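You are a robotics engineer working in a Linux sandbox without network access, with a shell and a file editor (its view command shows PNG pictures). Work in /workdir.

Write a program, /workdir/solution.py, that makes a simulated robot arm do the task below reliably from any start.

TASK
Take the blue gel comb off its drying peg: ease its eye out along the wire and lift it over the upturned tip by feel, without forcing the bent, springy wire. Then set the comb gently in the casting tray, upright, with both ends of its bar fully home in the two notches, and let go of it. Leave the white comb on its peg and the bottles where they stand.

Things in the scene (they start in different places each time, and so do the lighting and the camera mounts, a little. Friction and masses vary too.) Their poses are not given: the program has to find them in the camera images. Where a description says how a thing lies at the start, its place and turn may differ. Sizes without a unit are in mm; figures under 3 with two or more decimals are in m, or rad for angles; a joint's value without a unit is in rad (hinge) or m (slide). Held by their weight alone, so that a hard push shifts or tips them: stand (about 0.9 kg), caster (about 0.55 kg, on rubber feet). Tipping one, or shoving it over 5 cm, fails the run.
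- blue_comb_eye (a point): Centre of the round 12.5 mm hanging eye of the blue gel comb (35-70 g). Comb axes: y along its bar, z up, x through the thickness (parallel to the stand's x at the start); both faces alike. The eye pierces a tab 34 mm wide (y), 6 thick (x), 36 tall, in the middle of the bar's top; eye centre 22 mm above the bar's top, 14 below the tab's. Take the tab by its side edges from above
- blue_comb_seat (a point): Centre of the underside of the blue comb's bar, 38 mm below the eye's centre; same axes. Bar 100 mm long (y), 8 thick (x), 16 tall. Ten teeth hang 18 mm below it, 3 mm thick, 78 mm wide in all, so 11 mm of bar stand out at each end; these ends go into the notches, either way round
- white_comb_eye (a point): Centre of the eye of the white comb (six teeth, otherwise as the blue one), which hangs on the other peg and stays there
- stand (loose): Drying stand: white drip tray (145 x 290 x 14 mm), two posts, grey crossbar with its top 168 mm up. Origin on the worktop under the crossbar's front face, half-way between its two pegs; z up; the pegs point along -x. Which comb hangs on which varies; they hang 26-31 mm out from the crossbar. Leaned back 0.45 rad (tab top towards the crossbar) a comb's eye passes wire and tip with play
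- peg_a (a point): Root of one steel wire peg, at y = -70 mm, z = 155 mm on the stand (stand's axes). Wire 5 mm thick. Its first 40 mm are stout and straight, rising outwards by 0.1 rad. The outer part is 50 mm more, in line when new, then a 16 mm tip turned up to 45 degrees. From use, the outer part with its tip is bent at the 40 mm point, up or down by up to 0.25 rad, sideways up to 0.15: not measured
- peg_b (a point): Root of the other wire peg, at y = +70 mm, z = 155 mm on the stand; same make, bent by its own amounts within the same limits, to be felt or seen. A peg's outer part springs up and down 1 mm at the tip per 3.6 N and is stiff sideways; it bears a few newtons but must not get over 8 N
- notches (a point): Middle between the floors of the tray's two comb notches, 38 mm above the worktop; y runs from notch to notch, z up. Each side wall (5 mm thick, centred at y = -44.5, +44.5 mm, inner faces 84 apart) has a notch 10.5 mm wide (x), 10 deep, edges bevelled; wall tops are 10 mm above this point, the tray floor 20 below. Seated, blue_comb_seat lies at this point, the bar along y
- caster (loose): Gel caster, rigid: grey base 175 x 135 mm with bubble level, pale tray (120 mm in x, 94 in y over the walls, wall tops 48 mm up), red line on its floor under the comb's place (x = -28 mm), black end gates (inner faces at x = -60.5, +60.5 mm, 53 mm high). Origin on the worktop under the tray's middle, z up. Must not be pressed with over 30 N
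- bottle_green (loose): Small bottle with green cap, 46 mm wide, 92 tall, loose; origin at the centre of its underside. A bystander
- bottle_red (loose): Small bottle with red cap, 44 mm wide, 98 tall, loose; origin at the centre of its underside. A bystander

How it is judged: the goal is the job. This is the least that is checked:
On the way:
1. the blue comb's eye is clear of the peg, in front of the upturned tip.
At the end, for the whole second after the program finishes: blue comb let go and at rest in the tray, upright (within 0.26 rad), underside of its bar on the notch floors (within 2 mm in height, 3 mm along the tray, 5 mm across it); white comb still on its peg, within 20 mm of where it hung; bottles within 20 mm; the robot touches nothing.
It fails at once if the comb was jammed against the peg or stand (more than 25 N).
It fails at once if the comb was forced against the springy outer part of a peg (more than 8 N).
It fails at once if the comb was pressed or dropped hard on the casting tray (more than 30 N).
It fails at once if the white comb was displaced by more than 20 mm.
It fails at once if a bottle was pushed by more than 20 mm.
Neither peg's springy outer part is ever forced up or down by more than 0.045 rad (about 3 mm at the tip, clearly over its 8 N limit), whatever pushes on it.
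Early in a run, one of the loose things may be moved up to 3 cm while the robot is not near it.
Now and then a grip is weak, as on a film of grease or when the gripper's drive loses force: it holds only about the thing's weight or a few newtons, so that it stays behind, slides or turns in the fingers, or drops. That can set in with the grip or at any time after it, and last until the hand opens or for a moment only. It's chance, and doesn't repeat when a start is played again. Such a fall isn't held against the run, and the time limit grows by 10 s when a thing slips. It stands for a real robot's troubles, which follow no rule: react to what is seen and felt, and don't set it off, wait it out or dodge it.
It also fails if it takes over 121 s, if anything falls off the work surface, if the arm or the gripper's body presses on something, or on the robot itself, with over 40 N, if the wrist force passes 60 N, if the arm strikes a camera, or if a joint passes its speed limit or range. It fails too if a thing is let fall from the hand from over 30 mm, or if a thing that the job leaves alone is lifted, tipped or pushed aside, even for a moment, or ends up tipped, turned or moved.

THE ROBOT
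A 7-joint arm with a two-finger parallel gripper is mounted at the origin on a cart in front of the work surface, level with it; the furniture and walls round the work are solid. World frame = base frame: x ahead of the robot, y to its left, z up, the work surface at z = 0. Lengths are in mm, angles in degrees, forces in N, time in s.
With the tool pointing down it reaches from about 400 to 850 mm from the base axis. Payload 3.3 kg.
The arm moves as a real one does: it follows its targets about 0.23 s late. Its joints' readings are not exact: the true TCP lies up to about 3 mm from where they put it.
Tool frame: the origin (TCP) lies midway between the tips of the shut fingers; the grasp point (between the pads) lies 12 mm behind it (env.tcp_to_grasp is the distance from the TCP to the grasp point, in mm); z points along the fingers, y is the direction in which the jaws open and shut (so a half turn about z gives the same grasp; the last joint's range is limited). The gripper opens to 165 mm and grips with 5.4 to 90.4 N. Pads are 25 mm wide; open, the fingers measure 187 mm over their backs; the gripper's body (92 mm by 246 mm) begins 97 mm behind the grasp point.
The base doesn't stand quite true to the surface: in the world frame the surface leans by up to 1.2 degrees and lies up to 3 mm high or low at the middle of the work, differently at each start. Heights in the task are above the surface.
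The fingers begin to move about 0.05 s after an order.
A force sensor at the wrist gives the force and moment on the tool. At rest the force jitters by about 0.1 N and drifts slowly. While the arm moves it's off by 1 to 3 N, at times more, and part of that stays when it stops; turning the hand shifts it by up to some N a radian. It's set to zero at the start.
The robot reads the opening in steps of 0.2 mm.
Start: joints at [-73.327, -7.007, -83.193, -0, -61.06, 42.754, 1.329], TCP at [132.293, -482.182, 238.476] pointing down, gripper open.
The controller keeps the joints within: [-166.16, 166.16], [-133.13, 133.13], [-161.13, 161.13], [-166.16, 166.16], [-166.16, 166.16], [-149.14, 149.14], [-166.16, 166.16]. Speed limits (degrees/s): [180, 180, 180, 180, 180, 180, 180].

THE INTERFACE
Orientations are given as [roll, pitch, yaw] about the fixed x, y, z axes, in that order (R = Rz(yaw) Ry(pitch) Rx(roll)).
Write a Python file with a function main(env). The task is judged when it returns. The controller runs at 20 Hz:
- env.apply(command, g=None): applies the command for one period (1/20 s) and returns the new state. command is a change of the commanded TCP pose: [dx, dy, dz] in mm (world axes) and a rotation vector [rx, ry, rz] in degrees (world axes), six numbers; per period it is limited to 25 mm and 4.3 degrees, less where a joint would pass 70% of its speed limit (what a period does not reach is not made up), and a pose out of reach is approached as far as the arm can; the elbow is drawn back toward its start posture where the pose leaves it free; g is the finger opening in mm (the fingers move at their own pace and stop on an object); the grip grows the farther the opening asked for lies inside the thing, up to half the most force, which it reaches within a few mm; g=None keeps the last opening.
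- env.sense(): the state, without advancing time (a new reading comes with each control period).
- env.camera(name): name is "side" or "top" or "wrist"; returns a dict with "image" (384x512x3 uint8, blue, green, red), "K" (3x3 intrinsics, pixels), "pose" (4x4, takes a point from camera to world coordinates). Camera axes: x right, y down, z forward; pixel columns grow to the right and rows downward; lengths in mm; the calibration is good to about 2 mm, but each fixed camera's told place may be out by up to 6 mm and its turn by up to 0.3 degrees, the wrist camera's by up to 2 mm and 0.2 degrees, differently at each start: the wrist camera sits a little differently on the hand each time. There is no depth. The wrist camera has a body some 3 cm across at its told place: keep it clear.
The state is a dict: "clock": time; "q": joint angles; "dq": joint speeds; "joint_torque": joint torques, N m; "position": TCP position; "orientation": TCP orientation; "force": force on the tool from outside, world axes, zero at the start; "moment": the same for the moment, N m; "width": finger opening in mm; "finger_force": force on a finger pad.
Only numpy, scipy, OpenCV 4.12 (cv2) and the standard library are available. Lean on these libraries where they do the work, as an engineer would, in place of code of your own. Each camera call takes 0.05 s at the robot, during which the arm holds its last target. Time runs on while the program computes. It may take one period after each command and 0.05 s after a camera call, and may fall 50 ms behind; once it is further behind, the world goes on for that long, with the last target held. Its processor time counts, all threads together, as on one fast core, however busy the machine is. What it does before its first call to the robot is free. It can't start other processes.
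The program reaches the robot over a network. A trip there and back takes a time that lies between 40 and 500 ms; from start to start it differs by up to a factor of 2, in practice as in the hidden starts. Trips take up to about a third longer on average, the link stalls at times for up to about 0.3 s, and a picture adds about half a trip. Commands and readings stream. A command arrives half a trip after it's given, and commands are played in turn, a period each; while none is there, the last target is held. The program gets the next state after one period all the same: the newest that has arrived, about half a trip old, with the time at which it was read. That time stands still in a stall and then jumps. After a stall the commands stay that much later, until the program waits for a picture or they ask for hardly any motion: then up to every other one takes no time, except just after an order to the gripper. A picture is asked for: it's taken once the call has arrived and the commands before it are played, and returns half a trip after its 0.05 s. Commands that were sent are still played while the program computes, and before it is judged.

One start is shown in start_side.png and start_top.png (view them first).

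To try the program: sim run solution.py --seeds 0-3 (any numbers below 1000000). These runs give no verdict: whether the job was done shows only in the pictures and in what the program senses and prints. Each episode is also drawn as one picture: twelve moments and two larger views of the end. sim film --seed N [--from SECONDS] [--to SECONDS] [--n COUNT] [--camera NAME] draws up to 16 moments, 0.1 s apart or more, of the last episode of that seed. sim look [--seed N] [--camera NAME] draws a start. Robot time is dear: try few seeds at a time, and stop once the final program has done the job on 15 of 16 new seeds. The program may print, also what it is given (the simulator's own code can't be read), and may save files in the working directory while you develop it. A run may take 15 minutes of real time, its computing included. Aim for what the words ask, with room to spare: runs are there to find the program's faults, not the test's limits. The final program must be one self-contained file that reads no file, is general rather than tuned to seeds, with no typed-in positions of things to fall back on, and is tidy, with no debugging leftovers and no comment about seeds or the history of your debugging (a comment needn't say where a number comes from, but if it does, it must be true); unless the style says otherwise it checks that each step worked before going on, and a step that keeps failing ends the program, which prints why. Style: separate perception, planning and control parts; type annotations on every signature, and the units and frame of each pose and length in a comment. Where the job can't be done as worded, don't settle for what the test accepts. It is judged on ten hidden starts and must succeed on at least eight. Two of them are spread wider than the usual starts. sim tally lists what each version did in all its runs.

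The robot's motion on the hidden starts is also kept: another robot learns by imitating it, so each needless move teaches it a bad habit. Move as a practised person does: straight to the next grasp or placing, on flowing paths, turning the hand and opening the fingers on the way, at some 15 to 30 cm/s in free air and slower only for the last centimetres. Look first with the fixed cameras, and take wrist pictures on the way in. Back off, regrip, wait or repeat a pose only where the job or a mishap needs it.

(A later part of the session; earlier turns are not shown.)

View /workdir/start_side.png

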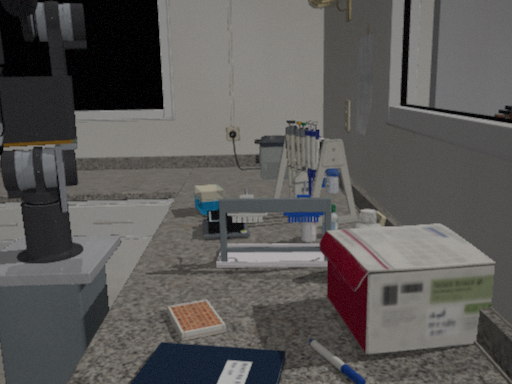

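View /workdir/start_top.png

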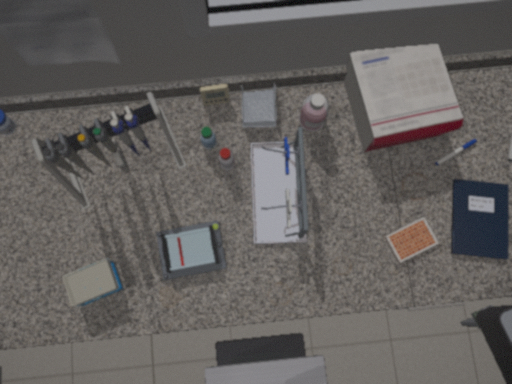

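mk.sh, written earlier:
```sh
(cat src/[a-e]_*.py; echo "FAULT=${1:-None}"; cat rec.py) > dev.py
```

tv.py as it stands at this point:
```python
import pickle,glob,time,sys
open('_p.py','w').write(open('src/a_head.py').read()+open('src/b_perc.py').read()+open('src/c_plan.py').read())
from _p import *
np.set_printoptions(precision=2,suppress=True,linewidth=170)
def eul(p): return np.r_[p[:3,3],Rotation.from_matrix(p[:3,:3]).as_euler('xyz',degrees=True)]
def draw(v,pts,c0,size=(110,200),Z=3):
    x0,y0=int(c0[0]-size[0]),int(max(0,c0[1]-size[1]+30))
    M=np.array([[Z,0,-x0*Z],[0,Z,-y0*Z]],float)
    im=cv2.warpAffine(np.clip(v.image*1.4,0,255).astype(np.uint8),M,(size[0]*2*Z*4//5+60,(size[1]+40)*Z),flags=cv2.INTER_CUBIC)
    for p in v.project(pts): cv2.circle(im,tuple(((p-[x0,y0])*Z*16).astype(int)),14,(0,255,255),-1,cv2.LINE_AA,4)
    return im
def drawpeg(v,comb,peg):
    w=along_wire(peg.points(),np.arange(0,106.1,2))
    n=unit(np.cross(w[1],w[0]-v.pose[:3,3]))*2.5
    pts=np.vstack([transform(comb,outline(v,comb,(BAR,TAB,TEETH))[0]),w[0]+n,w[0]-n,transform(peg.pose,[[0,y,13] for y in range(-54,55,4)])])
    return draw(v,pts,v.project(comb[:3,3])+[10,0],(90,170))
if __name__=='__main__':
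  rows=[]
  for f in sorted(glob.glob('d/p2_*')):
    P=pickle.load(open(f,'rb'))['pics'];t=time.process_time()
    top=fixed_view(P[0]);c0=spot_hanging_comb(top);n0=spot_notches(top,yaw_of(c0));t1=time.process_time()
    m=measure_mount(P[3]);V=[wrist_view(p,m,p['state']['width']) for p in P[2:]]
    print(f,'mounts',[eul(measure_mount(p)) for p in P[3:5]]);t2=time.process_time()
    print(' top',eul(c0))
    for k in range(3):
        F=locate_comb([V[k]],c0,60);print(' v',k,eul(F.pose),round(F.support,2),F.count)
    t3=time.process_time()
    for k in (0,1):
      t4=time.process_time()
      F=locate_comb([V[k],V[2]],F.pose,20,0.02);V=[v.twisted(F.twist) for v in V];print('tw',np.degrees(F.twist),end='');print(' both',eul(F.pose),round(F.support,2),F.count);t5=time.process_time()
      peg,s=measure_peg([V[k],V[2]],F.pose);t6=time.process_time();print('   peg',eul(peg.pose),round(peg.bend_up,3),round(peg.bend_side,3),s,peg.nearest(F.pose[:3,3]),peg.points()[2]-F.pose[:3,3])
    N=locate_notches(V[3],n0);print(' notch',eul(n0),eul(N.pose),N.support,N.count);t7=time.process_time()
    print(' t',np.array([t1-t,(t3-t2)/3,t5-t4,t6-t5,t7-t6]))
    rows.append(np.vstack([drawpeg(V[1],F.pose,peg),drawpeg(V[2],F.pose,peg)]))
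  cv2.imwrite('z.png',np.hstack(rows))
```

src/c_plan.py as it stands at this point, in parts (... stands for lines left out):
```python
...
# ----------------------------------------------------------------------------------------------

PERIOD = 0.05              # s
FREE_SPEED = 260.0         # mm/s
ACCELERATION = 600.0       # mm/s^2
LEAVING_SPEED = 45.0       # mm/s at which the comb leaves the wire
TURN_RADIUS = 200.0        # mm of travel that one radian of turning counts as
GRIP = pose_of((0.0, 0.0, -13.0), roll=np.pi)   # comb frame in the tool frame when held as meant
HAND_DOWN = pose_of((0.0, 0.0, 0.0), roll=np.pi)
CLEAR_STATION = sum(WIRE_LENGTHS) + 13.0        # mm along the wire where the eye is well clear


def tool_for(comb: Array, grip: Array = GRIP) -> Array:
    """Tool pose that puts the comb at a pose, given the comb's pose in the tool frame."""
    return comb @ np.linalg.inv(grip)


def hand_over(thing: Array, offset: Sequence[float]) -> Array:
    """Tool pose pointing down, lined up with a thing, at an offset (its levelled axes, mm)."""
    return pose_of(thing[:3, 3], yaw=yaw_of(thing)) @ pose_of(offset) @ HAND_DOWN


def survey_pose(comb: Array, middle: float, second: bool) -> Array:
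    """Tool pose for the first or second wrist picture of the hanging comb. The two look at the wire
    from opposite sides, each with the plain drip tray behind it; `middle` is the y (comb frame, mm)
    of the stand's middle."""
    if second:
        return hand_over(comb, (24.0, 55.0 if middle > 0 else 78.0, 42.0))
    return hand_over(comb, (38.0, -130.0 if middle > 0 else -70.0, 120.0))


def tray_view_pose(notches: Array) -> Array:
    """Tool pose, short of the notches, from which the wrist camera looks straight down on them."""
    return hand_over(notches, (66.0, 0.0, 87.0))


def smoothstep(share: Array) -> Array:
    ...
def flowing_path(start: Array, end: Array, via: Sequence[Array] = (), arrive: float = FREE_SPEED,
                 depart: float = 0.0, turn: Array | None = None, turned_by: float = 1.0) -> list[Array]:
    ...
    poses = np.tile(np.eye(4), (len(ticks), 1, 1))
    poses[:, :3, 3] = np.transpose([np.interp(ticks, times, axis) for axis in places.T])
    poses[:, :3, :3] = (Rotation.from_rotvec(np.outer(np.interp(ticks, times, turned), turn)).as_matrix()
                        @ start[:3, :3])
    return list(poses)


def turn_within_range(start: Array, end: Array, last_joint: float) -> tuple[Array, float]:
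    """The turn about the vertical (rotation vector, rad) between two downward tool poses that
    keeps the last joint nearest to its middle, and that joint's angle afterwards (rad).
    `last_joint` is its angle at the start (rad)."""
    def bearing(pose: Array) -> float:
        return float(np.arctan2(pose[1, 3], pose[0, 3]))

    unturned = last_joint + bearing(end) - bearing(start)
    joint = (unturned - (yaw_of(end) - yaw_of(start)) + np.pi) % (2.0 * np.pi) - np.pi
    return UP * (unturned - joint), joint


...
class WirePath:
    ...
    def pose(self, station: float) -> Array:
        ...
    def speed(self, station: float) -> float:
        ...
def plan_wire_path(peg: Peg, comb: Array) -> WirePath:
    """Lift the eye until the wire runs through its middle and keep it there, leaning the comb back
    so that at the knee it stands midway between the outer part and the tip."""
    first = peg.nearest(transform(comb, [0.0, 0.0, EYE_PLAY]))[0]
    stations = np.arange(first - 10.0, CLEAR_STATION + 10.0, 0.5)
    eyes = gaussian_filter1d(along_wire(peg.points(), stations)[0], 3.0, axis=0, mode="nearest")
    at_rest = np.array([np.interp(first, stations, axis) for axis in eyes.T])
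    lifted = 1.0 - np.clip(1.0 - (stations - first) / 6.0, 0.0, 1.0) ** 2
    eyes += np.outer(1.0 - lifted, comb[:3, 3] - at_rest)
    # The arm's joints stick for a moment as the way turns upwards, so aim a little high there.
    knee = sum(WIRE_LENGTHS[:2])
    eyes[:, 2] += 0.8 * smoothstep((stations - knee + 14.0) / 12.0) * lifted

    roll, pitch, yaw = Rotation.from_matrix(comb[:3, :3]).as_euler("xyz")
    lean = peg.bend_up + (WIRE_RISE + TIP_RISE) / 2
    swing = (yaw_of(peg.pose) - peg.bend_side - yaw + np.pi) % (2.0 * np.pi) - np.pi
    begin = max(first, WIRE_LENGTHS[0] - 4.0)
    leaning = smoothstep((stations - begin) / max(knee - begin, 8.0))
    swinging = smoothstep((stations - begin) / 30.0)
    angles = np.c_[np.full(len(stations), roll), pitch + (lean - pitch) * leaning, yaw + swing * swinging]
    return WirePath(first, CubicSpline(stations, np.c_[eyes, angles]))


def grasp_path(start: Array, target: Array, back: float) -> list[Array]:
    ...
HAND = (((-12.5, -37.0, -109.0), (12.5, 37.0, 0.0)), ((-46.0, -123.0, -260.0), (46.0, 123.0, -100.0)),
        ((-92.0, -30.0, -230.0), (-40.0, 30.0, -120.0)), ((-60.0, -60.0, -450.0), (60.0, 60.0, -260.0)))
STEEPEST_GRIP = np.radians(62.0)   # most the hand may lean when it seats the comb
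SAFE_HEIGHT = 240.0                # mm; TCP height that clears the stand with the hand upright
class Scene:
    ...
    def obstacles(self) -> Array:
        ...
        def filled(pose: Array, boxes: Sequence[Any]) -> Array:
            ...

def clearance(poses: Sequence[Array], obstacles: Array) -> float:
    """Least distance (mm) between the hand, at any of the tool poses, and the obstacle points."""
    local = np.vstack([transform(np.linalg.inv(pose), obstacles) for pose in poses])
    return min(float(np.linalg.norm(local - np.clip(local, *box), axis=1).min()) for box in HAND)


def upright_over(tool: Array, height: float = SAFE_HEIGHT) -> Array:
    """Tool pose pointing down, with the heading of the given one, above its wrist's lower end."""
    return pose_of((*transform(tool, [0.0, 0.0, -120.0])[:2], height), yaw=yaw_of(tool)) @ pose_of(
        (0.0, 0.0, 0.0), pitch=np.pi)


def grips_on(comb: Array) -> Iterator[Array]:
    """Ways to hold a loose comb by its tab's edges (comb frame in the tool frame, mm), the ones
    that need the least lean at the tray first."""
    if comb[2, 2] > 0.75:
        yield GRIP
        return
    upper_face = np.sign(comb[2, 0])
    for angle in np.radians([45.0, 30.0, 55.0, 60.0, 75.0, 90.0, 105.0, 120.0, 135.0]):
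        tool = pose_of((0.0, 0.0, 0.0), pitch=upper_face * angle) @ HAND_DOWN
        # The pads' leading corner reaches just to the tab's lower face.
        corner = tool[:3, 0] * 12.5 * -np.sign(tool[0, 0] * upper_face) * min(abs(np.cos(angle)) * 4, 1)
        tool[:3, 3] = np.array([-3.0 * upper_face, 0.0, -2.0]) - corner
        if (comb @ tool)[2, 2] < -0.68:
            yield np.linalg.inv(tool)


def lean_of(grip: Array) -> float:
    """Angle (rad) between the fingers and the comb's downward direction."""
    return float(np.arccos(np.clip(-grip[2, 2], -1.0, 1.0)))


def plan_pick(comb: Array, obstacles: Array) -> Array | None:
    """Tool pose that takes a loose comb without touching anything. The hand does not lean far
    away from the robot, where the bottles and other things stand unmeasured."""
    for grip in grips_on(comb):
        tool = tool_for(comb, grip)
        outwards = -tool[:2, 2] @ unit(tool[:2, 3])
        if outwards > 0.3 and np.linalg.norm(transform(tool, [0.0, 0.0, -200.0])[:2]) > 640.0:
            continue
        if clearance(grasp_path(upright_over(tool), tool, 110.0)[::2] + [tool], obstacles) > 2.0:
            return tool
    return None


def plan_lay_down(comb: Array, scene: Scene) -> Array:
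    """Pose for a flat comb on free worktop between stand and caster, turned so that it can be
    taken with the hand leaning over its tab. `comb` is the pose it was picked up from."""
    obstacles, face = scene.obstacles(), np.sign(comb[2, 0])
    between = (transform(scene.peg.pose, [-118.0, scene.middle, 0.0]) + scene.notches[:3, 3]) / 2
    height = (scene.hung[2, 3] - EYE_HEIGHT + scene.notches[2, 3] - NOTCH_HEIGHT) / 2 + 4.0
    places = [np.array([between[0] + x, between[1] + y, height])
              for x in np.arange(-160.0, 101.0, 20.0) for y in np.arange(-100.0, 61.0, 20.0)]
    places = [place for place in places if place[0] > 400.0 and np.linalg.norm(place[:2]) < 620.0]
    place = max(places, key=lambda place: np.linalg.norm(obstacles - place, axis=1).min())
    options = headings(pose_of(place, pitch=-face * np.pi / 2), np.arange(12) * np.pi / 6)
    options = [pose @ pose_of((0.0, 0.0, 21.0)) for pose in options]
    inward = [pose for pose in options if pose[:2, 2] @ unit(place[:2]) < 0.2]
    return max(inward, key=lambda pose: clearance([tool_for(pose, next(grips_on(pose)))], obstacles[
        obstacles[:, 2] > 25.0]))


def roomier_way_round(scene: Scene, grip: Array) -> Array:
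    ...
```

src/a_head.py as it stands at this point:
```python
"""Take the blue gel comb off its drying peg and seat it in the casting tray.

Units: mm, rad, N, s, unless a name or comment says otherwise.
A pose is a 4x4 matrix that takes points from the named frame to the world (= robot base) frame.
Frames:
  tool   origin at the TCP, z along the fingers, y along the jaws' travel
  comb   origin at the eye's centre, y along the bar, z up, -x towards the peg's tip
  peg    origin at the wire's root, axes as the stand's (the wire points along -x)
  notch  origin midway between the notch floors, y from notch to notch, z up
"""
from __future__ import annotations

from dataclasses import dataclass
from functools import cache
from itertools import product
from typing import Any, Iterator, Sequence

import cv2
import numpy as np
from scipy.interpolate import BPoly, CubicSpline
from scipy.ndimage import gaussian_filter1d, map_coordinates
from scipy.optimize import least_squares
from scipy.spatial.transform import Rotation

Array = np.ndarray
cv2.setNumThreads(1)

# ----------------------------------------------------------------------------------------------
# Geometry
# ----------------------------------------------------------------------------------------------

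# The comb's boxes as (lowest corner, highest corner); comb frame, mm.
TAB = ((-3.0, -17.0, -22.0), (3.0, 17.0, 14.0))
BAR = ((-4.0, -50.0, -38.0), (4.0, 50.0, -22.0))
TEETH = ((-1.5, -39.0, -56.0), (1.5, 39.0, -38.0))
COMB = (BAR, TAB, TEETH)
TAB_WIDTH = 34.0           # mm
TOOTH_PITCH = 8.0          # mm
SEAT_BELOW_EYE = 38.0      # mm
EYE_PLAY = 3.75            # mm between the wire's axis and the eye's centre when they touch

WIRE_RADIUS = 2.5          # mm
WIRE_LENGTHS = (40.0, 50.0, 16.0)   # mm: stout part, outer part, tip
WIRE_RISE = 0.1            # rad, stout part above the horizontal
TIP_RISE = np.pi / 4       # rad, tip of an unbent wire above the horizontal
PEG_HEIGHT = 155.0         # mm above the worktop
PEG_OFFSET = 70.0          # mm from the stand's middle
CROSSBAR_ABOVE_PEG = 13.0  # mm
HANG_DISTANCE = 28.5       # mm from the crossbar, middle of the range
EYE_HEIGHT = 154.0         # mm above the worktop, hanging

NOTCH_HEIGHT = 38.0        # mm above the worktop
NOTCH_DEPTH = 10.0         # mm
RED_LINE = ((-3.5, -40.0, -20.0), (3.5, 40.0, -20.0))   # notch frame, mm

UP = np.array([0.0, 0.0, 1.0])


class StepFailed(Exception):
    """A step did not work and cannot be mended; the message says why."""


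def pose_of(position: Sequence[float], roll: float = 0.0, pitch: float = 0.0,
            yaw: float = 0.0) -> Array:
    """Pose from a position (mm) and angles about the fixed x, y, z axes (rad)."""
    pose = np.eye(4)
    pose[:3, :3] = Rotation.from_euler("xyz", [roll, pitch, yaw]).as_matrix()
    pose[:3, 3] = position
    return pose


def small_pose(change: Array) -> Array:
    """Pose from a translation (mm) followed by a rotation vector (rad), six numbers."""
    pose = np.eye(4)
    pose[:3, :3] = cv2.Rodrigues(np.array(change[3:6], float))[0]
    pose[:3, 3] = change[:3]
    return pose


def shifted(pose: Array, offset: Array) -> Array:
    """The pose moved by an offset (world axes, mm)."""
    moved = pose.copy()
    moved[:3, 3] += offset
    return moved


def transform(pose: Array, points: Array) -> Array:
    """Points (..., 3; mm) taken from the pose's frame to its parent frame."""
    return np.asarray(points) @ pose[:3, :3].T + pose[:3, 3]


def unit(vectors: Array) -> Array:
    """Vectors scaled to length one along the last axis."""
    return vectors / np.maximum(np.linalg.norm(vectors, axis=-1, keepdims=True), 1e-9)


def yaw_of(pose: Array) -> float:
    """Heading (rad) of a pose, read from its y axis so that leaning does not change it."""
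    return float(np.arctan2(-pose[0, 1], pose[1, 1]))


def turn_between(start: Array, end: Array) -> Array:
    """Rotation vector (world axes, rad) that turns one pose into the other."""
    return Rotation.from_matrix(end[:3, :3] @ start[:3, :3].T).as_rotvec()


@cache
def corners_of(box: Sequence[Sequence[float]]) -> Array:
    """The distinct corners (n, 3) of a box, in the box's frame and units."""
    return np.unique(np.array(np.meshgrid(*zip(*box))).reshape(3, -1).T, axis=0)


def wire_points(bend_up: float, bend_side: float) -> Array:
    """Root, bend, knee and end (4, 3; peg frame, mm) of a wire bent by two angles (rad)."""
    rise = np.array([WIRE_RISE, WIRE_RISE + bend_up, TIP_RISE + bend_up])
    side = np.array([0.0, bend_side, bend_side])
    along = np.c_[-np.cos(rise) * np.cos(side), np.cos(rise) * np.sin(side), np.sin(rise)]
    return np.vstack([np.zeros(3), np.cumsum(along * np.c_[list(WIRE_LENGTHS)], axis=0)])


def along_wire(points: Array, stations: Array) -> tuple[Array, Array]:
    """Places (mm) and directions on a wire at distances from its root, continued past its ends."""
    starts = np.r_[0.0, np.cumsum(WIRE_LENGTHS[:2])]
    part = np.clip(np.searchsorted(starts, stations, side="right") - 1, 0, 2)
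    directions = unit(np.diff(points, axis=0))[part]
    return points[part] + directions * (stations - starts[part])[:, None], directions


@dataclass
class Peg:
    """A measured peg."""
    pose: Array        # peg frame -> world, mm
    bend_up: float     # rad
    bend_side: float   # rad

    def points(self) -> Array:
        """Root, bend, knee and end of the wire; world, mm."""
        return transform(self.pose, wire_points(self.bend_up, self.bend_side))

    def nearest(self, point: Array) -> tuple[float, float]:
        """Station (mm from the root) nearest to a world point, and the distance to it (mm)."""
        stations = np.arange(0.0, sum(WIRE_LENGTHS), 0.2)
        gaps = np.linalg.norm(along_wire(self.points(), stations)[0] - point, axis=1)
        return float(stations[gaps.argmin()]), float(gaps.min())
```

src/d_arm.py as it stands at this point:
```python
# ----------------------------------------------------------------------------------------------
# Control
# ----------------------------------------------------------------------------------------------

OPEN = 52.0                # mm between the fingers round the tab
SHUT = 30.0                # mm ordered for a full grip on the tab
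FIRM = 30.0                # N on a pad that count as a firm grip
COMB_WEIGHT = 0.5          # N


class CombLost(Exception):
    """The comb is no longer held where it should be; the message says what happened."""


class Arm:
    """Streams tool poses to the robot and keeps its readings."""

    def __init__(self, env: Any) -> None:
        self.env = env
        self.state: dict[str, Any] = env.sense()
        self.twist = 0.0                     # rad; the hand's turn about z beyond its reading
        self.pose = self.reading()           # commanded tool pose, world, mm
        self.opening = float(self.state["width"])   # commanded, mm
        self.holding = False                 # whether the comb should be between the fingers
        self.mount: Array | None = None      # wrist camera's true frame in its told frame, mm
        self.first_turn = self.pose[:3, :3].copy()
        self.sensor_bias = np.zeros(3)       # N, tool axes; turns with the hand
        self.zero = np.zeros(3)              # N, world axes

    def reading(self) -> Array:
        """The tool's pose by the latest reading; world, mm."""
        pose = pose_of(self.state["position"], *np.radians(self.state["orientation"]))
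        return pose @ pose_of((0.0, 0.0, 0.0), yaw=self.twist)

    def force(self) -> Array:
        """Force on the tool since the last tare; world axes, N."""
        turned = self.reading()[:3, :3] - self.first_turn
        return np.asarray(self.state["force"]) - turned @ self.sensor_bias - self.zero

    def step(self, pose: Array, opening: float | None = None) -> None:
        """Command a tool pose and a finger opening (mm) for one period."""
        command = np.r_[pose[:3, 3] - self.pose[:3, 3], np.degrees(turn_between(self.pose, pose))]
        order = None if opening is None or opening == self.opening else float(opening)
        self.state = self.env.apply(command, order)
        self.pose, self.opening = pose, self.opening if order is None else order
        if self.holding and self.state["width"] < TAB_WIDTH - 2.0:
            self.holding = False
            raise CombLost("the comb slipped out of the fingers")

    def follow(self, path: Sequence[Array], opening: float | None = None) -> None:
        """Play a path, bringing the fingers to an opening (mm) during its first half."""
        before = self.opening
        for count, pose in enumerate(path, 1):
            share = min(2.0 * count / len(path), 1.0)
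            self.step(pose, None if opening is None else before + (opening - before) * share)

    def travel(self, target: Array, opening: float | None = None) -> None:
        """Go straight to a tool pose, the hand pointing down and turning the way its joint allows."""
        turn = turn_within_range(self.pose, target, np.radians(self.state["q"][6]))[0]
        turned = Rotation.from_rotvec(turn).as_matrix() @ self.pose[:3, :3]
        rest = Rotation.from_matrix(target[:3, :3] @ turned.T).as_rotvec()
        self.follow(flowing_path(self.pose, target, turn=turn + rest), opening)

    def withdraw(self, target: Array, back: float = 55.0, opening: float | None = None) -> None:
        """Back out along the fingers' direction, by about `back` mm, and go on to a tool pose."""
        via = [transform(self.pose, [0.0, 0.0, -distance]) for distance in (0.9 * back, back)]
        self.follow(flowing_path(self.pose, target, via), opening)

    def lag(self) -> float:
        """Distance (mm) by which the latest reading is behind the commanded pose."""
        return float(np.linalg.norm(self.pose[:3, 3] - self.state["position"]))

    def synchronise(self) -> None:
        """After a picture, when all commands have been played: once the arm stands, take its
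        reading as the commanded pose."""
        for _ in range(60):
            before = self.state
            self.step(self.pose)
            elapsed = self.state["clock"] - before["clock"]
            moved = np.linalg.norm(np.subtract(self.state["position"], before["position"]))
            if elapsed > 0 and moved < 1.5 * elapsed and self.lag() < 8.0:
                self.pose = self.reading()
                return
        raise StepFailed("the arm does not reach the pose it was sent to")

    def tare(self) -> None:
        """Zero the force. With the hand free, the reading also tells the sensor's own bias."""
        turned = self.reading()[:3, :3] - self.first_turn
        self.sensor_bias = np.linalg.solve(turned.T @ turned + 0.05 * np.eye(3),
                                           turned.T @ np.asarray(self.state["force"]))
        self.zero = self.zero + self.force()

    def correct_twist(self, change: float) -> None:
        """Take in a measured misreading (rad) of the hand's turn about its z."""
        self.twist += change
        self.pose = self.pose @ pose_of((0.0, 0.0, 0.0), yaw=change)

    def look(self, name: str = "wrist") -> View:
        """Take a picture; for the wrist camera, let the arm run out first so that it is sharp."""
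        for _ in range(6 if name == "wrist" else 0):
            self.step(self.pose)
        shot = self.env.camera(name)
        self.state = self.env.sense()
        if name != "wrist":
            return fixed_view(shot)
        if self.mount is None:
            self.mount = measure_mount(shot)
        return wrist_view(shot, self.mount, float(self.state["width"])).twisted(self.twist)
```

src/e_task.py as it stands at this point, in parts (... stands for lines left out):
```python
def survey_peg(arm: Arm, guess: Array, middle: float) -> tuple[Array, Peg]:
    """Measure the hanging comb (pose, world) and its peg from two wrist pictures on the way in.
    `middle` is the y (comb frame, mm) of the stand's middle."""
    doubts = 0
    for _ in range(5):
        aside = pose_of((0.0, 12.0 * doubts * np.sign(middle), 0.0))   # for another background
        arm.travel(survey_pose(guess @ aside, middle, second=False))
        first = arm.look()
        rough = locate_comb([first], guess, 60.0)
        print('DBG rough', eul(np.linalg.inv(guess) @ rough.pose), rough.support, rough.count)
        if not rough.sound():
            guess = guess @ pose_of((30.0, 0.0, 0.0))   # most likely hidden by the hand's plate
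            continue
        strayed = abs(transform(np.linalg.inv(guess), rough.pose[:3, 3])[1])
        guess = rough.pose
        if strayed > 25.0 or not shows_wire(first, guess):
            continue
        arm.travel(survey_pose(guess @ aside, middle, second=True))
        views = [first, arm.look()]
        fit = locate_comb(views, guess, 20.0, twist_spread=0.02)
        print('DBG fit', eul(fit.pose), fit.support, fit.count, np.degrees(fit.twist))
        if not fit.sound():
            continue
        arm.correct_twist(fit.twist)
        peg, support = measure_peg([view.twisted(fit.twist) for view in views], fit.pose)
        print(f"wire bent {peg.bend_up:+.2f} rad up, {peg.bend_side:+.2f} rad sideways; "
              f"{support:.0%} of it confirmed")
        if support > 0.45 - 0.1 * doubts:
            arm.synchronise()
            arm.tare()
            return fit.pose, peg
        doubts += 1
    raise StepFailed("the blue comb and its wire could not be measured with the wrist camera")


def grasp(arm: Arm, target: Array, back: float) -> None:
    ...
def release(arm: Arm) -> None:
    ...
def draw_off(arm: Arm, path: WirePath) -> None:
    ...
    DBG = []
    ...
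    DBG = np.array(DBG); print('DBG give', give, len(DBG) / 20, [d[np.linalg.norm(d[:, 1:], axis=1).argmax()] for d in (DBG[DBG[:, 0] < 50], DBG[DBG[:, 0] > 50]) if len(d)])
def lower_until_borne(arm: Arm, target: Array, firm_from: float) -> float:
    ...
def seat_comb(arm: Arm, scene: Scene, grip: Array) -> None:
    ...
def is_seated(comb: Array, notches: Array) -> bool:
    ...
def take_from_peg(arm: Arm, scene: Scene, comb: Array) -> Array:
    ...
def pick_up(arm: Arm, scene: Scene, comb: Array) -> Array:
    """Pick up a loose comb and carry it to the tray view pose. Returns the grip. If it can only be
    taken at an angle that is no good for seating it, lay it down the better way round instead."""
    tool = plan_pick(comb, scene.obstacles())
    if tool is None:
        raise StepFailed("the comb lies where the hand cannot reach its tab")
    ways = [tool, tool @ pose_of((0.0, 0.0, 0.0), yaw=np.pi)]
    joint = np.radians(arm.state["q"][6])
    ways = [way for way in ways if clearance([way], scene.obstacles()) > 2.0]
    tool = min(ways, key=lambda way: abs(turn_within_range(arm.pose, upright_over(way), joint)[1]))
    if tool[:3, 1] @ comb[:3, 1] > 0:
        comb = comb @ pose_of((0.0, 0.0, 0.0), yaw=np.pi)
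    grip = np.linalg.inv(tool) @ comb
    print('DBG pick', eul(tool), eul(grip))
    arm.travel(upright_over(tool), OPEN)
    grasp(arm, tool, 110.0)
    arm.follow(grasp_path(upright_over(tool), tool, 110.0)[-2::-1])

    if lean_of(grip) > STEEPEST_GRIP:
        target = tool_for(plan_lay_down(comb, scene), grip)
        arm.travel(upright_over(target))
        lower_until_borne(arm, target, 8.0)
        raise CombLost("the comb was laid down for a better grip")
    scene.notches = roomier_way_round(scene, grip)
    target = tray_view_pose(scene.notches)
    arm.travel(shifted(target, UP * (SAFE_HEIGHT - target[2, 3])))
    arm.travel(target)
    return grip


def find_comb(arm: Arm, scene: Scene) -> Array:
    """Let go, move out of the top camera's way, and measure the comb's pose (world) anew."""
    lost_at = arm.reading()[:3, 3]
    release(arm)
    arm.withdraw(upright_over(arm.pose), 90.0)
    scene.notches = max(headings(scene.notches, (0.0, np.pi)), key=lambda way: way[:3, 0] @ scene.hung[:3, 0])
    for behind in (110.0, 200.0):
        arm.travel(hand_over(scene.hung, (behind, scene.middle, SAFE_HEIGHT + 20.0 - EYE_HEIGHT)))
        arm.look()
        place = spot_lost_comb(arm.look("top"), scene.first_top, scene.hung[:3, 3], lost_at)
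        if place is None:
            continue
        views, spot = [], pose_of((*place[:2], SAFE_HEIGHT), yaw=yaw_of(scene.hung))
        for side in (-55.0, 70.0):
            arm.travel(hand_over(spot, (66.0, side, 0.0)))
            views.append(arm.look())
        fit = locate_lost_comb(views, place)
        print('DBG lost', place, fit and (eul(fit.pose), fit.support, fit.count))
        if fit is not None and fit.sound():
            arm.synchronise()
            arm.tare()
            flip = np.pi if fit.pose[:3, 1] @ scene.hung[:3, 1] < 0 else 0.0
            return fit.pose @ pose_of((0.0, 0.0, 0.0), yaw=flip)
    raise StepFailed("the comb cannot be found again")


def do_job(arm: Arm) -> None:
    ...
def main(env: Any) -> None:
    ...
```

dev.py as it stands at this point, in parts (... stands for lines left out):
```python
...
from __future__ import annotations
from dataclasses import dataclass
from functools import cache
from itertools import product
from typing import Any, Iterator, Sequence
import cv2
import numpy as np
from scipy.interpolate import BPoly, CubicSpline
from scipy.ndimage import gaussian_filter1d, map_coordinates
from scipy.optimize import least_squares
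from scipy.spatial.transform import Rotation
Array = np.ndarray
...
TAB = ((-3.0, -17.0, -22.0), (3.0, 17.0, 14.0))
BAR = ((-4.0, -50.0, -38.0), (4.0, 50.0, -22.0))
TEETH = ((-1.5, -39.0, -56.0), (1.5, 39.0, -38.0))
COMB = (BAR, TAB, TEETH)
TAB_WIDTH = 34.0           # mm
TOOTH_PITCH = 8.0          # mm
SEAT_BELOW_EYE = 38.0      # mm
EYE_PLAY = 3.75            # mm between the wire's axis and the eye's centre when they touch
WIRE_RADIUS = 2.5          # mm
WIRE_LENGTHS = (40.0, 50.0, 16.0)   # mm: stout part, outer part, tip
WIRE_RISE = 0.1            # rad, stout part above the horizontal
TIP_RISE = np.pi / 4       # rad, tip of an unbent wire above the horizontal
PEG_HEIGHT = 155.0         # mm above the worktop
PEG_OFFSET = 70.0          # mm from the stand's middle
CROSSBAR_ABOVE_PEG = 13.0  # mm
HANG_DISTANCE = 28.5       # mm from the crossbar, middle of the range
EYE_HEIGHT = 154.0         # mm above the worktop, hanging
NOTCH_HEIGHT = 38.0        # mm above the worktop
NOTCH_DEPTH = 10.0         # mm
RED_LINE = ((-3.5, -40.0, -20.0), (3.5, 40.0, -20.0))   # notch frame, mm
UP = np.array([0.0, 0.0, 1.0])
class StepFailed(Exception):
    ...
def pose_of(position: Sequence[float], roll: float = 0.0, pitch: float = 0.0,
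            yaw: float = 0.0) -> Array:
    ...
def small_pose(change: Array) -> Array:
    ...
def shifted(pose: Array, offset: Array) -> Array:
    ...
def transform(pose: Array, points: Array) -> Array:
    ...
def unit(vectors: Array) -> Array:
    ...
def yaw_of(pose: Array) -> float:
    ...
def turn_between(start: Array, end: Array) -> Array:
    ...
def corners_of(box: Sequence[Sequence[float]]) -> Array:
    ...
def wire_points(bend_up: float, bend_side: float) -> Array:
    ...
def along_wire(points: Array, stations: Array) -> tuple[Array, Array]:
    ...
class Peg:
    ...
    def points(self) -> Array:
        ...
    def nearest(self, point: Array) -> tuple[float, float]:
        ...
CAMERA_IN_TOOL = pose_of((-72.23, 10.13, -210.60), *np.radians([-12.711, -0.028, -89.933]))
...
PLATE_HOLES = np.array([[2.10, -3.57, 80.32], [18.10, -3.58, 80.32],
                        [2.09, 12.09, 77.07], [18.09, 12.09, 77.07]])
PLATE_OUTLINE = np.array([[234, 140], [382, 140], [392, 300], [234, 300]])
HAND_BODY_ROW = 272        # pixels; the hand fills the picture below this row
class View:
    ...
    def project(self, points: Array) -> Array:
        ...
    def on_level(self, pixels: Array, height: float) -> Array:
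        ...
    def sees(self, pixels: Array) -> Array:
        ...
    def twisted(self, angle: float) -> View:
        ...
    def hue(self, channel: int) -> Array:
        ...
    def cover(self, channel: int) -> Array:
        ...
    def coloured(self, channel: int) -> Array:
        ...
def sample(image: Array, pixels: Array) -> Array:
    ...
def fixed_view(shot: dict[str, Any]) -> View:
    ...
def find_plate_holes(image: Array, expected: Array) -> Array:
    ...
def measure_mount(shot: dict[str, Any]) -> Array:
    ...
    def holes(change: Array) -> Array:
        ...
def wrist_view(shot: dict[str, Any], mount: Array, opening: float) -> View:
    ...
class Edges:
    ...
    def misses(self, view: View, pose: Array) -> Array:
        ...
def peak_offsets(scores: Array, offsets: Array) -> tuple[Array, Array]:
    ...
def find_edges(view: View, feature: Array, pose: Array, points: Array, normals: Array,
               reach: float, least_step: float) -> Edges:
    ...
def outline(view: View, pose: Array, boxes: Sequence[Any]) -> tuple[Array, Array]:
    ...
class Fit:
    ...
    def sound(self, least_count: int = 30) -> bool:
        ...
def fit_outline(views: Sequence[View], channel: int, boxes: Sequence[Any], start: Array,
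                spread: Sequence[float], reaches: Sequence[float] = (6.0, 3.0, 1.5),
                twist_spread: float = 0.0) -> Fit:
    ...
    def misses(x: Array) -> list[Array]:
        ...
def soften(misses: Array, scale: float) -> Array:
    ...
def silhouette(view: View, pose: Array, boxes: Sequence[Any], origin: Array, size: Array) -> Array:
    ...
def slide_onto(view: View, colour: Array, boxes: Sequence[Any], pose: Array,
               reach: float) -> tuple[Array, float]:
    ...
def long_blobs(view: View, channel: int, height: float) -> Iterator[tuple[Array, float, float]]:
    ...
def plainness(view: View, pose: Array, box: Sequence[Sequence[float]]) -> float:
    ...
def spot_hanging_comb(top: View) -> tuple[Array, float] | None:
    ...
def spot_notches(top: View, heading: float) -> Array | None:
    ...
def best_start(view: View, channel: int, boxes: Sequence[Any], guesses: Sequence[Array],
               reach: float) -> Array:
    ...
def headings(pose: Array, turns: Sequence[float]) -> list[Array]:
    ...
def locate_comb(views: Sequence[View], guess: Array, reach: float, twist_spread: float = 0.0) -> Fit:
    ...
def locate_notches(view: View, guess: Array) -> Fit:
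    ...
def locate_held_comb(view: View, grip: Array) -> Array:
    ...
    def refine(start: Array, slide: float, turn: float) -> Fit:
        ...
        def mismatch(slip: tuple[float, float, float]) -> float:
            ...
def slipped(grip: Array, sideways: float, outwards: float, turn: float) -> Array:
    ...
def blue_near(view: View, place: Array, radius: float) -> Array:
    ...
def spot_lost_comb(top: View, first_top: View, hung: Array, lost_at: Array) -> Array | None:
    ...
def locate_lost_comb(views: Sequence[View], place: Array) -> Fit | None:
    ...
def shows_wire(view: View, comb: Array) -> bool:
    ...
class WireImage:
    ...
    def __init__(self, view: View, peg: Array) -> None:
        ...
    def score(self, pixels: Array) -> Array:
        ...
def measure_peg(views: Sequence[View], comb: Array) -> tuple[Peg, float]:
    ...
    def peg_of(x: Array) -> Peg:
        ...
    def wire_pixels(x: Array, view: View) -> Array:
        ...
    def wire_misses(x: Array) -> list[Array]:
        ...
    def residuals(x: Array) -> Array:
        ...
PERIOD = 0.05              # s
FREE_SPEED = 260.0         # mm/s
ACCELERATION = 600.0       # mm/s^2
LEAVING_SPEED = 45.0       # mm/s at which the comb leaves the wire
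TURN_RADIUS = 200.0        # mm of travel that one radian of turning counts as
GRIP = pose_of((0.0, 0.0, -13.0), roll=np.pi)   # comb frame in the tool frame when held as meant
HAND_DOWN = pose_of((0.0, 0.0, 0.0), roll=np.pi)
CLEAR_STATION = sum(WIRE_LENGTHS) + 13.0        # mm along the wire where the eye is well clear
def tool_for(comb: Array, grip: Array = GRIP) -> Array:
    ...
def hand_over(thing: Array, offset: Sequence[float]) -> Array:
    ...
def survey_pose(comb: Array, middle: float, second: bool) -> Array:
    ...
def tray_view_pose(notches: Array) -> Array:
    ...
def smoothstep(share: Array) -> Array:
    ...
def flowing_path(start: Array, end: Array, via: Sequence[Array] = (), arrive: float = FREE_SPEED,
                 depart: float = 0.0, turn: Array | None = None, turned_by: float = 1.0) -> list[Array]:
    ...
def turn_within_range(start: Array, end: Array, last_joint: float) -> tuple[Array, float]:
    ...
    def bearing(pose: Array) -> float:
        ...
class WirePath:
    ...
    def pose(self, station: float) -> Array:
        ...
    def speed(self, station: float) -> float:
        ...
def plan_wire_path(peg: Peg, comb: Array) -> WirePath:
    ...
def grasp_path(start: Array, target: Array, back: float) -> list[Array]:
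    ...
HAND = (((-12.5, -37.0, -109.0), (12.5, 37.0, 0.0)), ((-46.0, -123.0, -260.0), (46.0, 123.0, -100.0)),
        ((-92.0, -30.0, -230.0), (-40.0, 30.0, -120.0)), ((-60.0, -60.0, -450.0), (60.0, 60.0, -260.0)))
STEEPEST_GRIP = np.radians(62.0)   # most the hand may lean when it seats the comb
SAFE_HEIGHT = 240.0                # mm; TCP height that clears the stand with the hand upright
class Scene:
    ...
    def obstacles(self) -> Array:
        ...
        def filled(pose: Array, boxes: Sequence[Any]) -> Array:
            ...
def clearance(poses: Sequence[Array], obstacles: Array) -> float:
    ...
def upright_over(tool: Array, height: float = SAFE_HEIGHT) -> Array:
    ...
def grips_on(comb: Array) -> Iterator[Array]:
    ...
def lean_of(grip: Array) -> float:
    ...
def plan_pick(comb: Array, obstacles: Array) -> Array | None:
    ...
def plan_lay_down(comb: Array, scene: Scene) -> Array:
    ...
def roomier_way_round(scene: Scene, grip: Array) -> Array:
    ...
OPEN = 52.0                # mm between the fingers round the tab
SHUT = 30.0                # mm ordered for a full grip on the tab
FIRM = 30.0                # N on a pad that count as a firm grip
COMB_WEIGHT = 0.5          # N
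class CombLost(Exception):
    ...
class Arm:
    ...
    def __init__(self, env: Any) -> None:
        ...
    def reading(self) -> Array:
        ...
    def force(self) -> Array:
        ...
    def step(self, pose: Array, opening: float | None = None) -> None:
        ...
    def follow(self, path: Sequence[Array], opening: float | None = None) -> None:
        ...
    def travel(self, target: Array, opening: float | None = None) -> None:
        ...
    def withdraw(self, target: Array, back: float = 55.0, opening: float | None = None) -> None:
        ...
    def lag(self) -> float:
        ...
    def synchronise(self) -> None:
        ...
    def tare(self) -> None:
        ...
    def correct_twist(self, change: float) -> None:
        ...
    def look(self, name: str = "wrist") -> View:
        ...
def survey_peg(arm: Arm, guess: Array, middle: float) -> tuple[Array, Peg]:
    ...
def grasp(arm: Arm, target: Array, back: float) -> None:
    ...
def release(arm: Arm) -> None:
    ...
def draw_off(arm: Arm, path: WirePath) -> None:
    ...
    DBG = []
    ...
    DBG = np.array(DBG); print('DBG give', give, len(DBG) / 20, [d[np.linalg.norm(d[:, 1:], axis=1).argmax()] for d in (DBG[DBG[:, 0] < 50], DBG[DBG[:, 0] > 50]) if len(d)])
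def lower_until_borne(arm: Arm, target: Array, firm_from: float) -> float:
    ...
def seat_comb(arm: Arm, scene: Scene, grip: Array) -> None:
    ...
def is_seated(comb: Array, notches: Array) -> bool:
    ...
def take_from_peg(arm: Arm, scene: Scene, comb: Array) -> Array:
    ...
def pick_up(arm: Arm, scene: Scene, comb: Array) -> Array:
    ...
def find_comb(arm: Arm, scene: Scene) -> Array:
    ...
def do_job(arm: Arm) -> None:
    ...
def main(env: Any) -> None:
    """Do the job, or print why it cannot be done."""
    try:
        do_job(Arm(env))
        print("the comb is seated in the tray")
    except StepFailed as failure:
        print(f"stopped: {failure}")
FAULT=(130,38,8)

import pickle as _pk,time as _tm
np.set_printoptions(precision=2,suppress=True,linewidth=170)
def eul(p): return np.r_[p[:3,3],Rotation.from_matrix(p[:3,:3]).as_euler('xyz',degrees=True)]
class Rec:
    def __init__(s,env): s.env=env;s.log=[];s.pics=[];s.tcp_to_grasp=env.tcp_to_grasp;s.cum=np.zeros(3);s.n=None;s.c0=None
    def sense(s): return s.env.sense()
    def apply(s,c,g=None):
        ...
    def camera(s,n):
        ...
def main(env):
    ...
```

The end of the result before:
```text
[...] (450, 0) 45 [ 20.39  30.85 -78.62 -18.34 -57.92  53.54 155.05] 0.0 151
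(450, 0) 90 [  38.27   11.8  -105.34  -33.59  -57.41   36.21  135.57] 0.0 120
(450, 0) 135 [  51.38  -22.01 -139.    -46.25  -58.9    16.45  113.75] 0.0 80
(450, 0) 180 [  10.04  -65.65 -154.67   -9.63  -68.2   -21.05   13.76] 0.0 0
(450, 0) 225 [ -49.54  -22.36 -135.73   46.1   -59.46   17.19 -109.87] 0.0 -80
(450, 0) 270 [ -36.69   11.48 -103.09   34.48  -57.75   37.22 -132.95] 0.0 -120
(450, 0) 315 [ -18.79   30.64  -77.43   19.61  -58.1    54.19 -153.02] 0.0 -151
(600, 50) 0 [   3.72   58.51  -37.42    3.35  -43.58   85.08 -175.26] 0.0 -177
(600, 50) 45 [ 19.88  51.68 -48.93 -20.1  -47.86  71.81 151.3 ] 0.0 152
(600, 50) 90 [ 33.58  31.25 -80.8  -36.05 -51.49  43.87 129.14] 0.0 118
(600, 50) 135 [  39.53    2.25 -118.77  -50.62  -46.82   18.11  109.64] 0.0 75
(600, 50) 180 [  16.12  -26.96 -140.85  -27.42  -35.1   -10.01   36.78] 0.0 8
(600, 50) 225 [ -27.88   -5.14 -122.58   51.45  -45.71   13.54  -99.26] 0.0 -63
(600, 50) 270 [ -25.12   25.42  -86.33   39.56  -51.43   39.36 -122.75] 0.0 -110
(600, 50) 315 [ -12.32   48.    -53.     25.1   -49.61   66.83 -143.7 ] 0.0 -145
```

```bash
cd /workdir; python3 -c "
from tv import *
d=pickle.load(open(glob.glob('d/probe_*')[0],'rb'));T,S=fixed_view(d['top']),fixed_view(d['side'])
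a,b=T.image.astype(np.uint8).copy(),S.image.astype(np.uint8).copy()
for x,col in ((850,(0,255,0)),(880,(0,255,255)),(910,(0,0,255))):
  for z in (0,400):
    for im,v in ((a,T),(b,S)):
      p=v.project(np.array([[x,-400,z],[x,200,z]],float)).astype(int);cv2.line(im,p[0],p[1],col,1)
cv2.imwrite('z.png',cv2.resize(np.hstack([a,b]),None,fx=2,fy=2,interpolation=cv2.INTER_CUBIC))"
```

View /workdir/z.png

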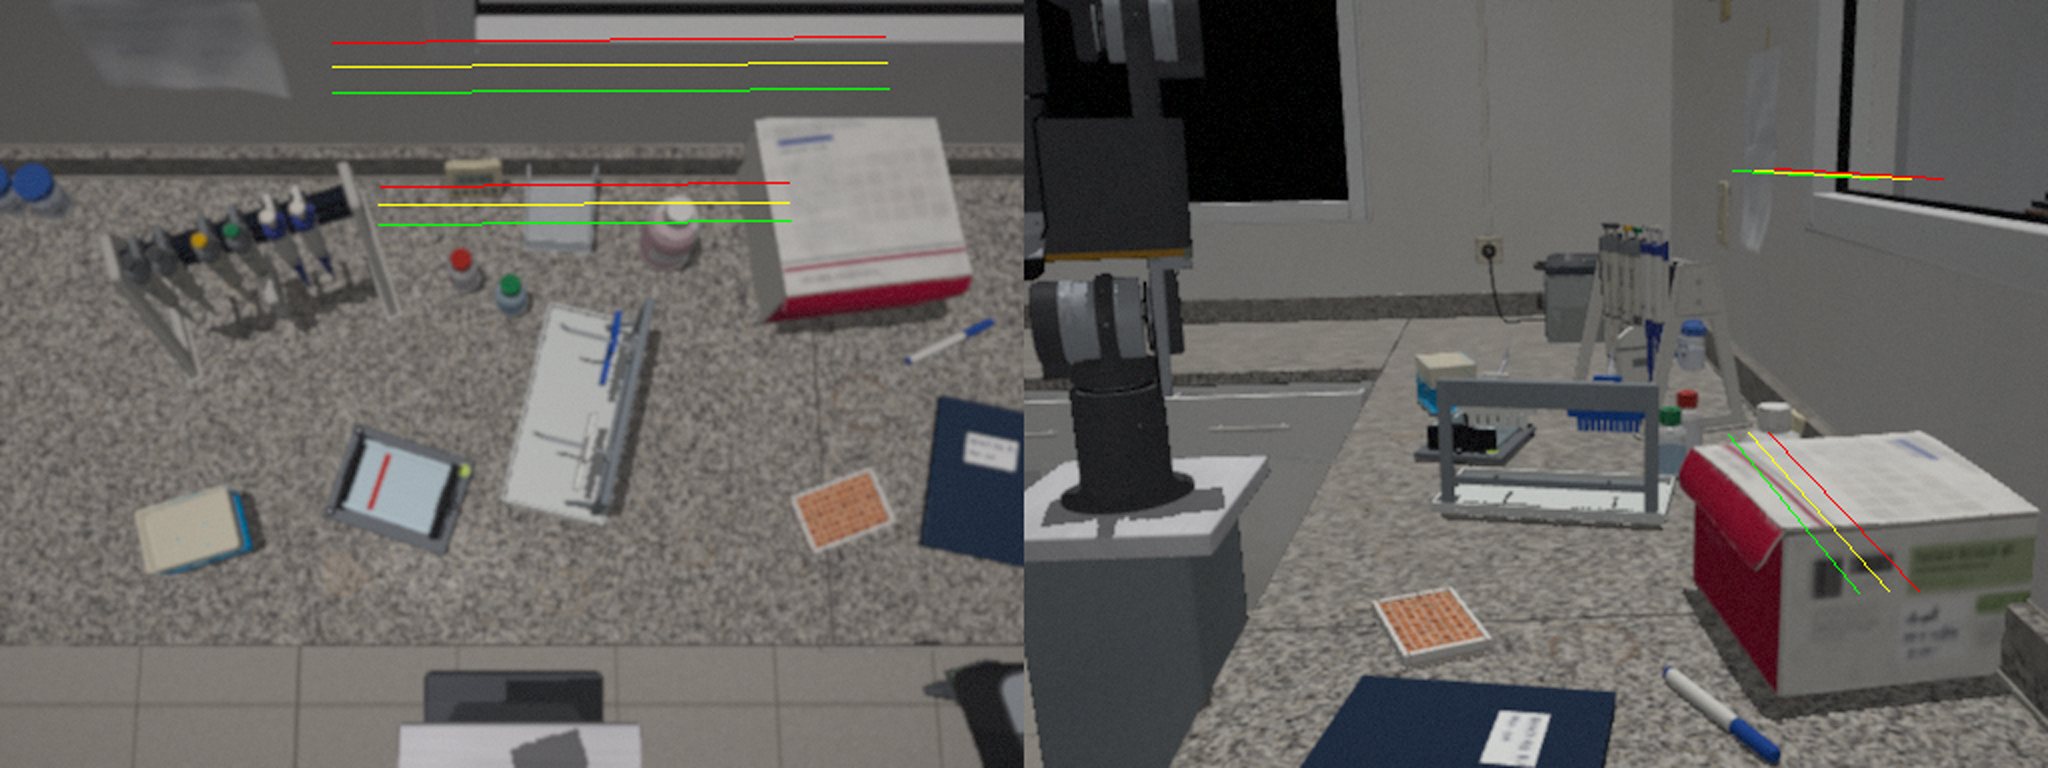

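```bash
cd /workdir; python3 - <<'E'
s=open('src/c_plan.py').read()
a=s.index('def survey_pose(');b=s.index('def tray_view_pose(')
s=s[:a]+'''def wrist_bearing(tool: Array) -> float:
    """Direction (rad) in which the arm's wrist lies from its base, for a tool pose."""
    wrist = transform(tool, WRIST)
    return float(np.arctan2(wrist[1], wrist[0]))


def last_joint(tool: Array) -> float:
    """About the angle (rad) of the arm's last joint for a tool pose that points roughly down."""
    return wrapped(wrist_bearing(tool) - yaw_of(tool))


def survey_pose(comb: Array, middle: float, second: bool) -> Array:
    """Tool pose for the first or second wrist picture of the hanging comb. The two look at the wire
    from opposite sides, each with the plain drip tray behind it; `middle` is the y (comb frame, mm)
    of the stand's middle. The pose is swung round the comb as far as the last joint needs."""
    if second:
        room = FARTHEST - np.linalg.norm(comb[:2, 3])
        offset = (24.0, np.clip(room, 45.0, 55.0 if middle > 0 else 78.0), 42.0)
    else:
        offset = (38.0, -130.0 if middle > 0 else -70.0, 120.0)
    for turned in headings(comb, np.arange(0.0, -0.6, -0.03)):
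        tool = hand_over(turned, offset)
        if abs(last_joint(tool)) < LAST_JOINT_RANGE:
            return tool
    raise StepFailed("the stand is turned too far for the hand to look at it")


'''+s[b:]
a=s.index('def turn_within_range(');b=s.index('@dataclass\nclass WirePath')
s=s[:a]+'''def turn_within_range(start: Array, end: Array) -> Array:
    """Rotation vector (world axes, rad) between two tool poses that point roughly down, going the
    way round that keeps the last joint within its range."""
    swing = UP * (last_joint(start) - last_joint(end) + wrist_bearing(end) - wrist_bearing(start))
    return swing + turn_between(small_pose(np.r_[0.0, 0.0, 0.0, swing]) @ start, end)


'''+s[b:]
s=s.replace('''    swing = (yaw_of(peg.pose) - peg.bend_side - yaw + np.pi) % (2.0 * np.pi) - np.pi
''','''    spare = LAST_JOINT_RANGE + last_joint(tool_for(pose_of(eyes[-1], roll, lean, yaw)))
    swing = min(wrapped(yaw_of(peg.pose) - peg.bend_side - yaw), max(spare, -0.1))
''')
s=s.replace("GRIP = pose_of","FARTHEST = 820.0           # mm from the base axis that the TCP is sent\nLAST_JOINT_RANGE = np.radians(158.0)\nWRIST = (0.0, 0.0, -375.0)   # where the arm's last two axes meet; tool frame, mm\nGRIP = pose_of",1)
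a=s.index('def plan_pick(');b=s.index('def plan_lay_down(')
s=s[:a]+'''def plan_pick(comb: Array, obstacles: Array) -> Array | None:
    """Tool pose within the arm's range that takes a loose comb without touching anything. The hand
    does not lean far away from the robot, where the bottles and other things stand unmeasured."""
    for grip in grips_on(comb):
        ways = [tool_for(comb, grip) @ half_turn for half_turn in (np.eye(4), HALF_TURN)]
        for tool in sorted(ways, key=lambda way: abs(last_joint(way))):
            wrist = np.linalg.norm(transform(tool, WRIST)[:2])
            if not 230.0 < wrist < 700.0 or abs(last_joint(tool)) > LAST_JOINT_RANGE - 0.15:
                continue
            if clearance(grasp_path(upright_over(tool), tool, 110.0)[::2] + [tool], obstacles) > 2.0:
                return tool
    return None


'''+s[b:]
s=s.replace("HAND_DOWN = pose_of","HALF_TURN = pose_of((0.0, 0.0, 0.0), yaw=np.pi)\nHAND_DOWN = pose_of",1)
s=s.replace("np.array([-3.0 * upper_face, 0.0, -2.0])","np.array([-2.4 * upper_face, 0.0, -2.0])").replace("reaches just to the tab's lower face","stops just short of the tab's lower face")
a=s.index('def upright_over(');b=s.index('def grips_on(')
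s=s[:a]+'''def upright_over(tool: Array) -> Array:
    """Tool pose at the safe height over the body of a leaning hand, pointing down, same heading."""
    place = (*transform(tool, [0.0, 0.0, -120.0])[:2], SAFE_HEIGHT)
    return pose_of(place, pitch=np.pi, yaw=yaw_of(tool))


'''+s[b:]
s=s.replace('''    options = [pose @ pose_of((0.0, 0.0, 21.0)) for pose in options]
    inward = [pose for pose in options if pose[:2, 2] @ unit(place[:2]) < 0.2]
    return max(inward, key=lambda pose: clearance([tool_for(pose, next(grips_on(pose)))], obstacles[
        obstacles[:, 2] > 25.0]))
''','''
    def worth(pose: Array) -> float:
        setting, taking = tool_for(pose, grip), plan_pick(pose, obstacles)
        if taking is None or lean_of(np.linalg.inv(taking) @ pose) > STEEPEST_GRIP or not in_range(setting):
            return 0.0
        return clearance([setting, taking], obstacles)

    best = max((pose @ pose_of((0.0, 0.0, 21.0)) for pose in options), key=worth)
    return best if worth(best) > 2.0 else None
''').replace("def plan_lay_down(comb: Array, scene: Scene) -> Array:","def plan_lay_down(comb: Array, grip: Array, scene: Scene) -> Array | None:").replace("`comb` is the pose it was picked up from.","It was picked up from `comb` with `grip`.")
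s=s.replace('''            wrist = np.linalg.norm(transform(tool, WRIST)[:2])
            if not 230.0 < wrist < 700.0 or abs(last_joint(tool)) > LAST_JOINT_RANGE - 0.15:
                continue
            if clearance(grasp_path(upright_over(tool), tool, 110.0)[::2] + [tool], obstacles) > 2.0:
                return tool
''','''            if in_range(tool) and clearance([tool], obstacles) > 2.0 and clearance(
                    grasp_path(upright_over(tool), tool, 110.0)[::3], obstacles) > 2.0:
                return tool
''').replace('''def plan_pick(comb: Array, obstacles: Array) -> Array | None:
    """Tool pose within the arm's range that takes a loose comb without touching anything. The hand
    does not lean far away from the robot, where the bottles and other things stand unmeasured."""
''','''def in_range(tool: Array) -> bool:
    """Whether a low, leaning tool pose suits the joints, and does not lean far away from the robot,
    where the bottles and other things stand unmeasured."""
    wrist = np.linalg.norm(transform(tool, WRIST)[:2])
    return bool(230.0 < wrist < 700.0 and abs(last_joint(tool)) < LAST_JOINT_RANGE - 0.15)


def plan_pick(comb: Array, obstacles: Array) -> Array | None:
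    """Tool pose that takes a loose comb without touching anything, if there is one."""
''')
open('src/c_plan.py','w').write(s)

s=open('src/a_head.py').read()
s=s.replace('''def yaw_of(''','''def wrapped(angle: float) -> float:
    """The same angle (rad) between -pi and pi."""
    return (angle + np.pi) % (2.0 * np.pi) - np.pi


def yaw_of(''')
open('src/a_head.py','w').write(s)

s=open('src/d_arm.py').read()
a=s.index("        turn = turn_within_range(self.pose, target, np");b=s.index("    def withdraw(")
s=s[:a]+"        self.follow(flowing_path(self.pose, target, turn=turn_within_range(self.pose, target)), opening)\n\n"+s[b:]
s=s.replace('''        """Take a picture; for the wrist camera, let the arm run out first so that it is sharp."""
        for _ in range(6 if name == "wrist" else 0):
''','''        """Take a picture, first letting the arm run out its last move so that it is sharp."""
        for _ in range(6 if self.moved else 0):
''').replace("        shot = self.env.camera(name)\n","        shot, self.moved = self.env.camera(name), False\n").replace("        self.state = self.env.apply(command, order)\n","        self.state, self.moved = self.env.apply(command, order), True\n")
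s=s.replace("        self.holding = False   ","        self.moved = False                   # whether it was commanded since the last picture\n        self.holding = False   ",1)
open('src/d_arm.py','w').write(s)

s=open('src/e_task.py').read()
a=s.index("    ways = [tool, tool @");b=s.index("    if tool[:3, 1] @ comb")
s=s[:a]+s[b:]
s=s.replace("comb = comb @ pose_of((0.0, 0.0, 0.0), yaw=np.pi)","comb = comb @ HALF_TURN")
s=s.replace("        arm.look()\n        place","        place").replace("(66.0, side, 0.0)","(85.0, side, 0.0)")
s=s.replace('''            flip = np.pi if fit.pose[:3, 1] @ scene.hung[:3, 1] < 0 else 0.0
            return fit.pose @ pose_of((0.0, 0.0, 0.0), yaw=flip)
''','''            return fit.pose if fit.pose[:3, 1] @ scene.hung[:3, 1] > 0 else fit.pose @ HALF_TURN
''')
s=s.replace('''    print('DBG pick', eul(tool), eul(grip))
''','''    laid = plan_lay_down(comb, grip, scene) if lean_of(grip) > STEEPEST_GRIP else None
    if laid is None and lean_of(grip) > STEEPEST_GRIP:
        raise StepFailed("there is no room to turn the fallen comb for a better grip")
    print('DBG pick', eul(tool), eul(grip), laid is not None and eul(laid))
''').replace('''    if lean_of(grip) > STEEPEST_GRIP:
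        target = tool_for(plan_lay_down(comb, scene), grip)
''','''    if laid is not None:
        target = tool_for(laid, grip)
''')
open('src/e_task.py','w').write(s)
E
sh mk.sh '(130,38,8)'; sim run dev.py --seeds 33
```

```text
seed 33: ran (30.11 s, 1.14 s of it while the program computed)
  peaks (forces smoothed over 0.04 s; joint_speed as a share of its limit): {'wrist_N': 4.47, 'joint_speed': 0.37}
  printed:
    DBG rough [ 1.07  5.39 -2.98 -1.45 -0.41 -0.53] 0.9777777777777777 88
    DBG fit [ 428.36 -208.43  155.21   -0.29    2.53  -96.6 ] 0.9432989690721649 84 -0.8908511196732247
    wire bent +0.05 rad up, -0.07 rad sideways; 92% of it confirmed
    DBG give [0. 0. 0.] 6.65 [array([42.75,  1.38,  0.56,  5.05]), array([66.14,  1.36, -0.84,  0.8 ])]
    FAULT 16.6917
    DBG notch [448.68 139.2   39.16  -0.     0.   -93.9 ] 1.0 77 [  0.   0. -13. 180.   0.   0.]
    the comb slipped out of the fingers
    DBG lost [ 331.43 -141.47   38.  ] (array([ 361.01, -144.78,   20.64,   -0.9 ,   72.19,   -5.87]), 0.9505494505494505, 86)
    stopped: the comb lies where the hand cannot reach its tab
    d/r_2152109.pkl
seed 33 drawn, picture: /workdir/pics/film_33_33.png
1 run
```

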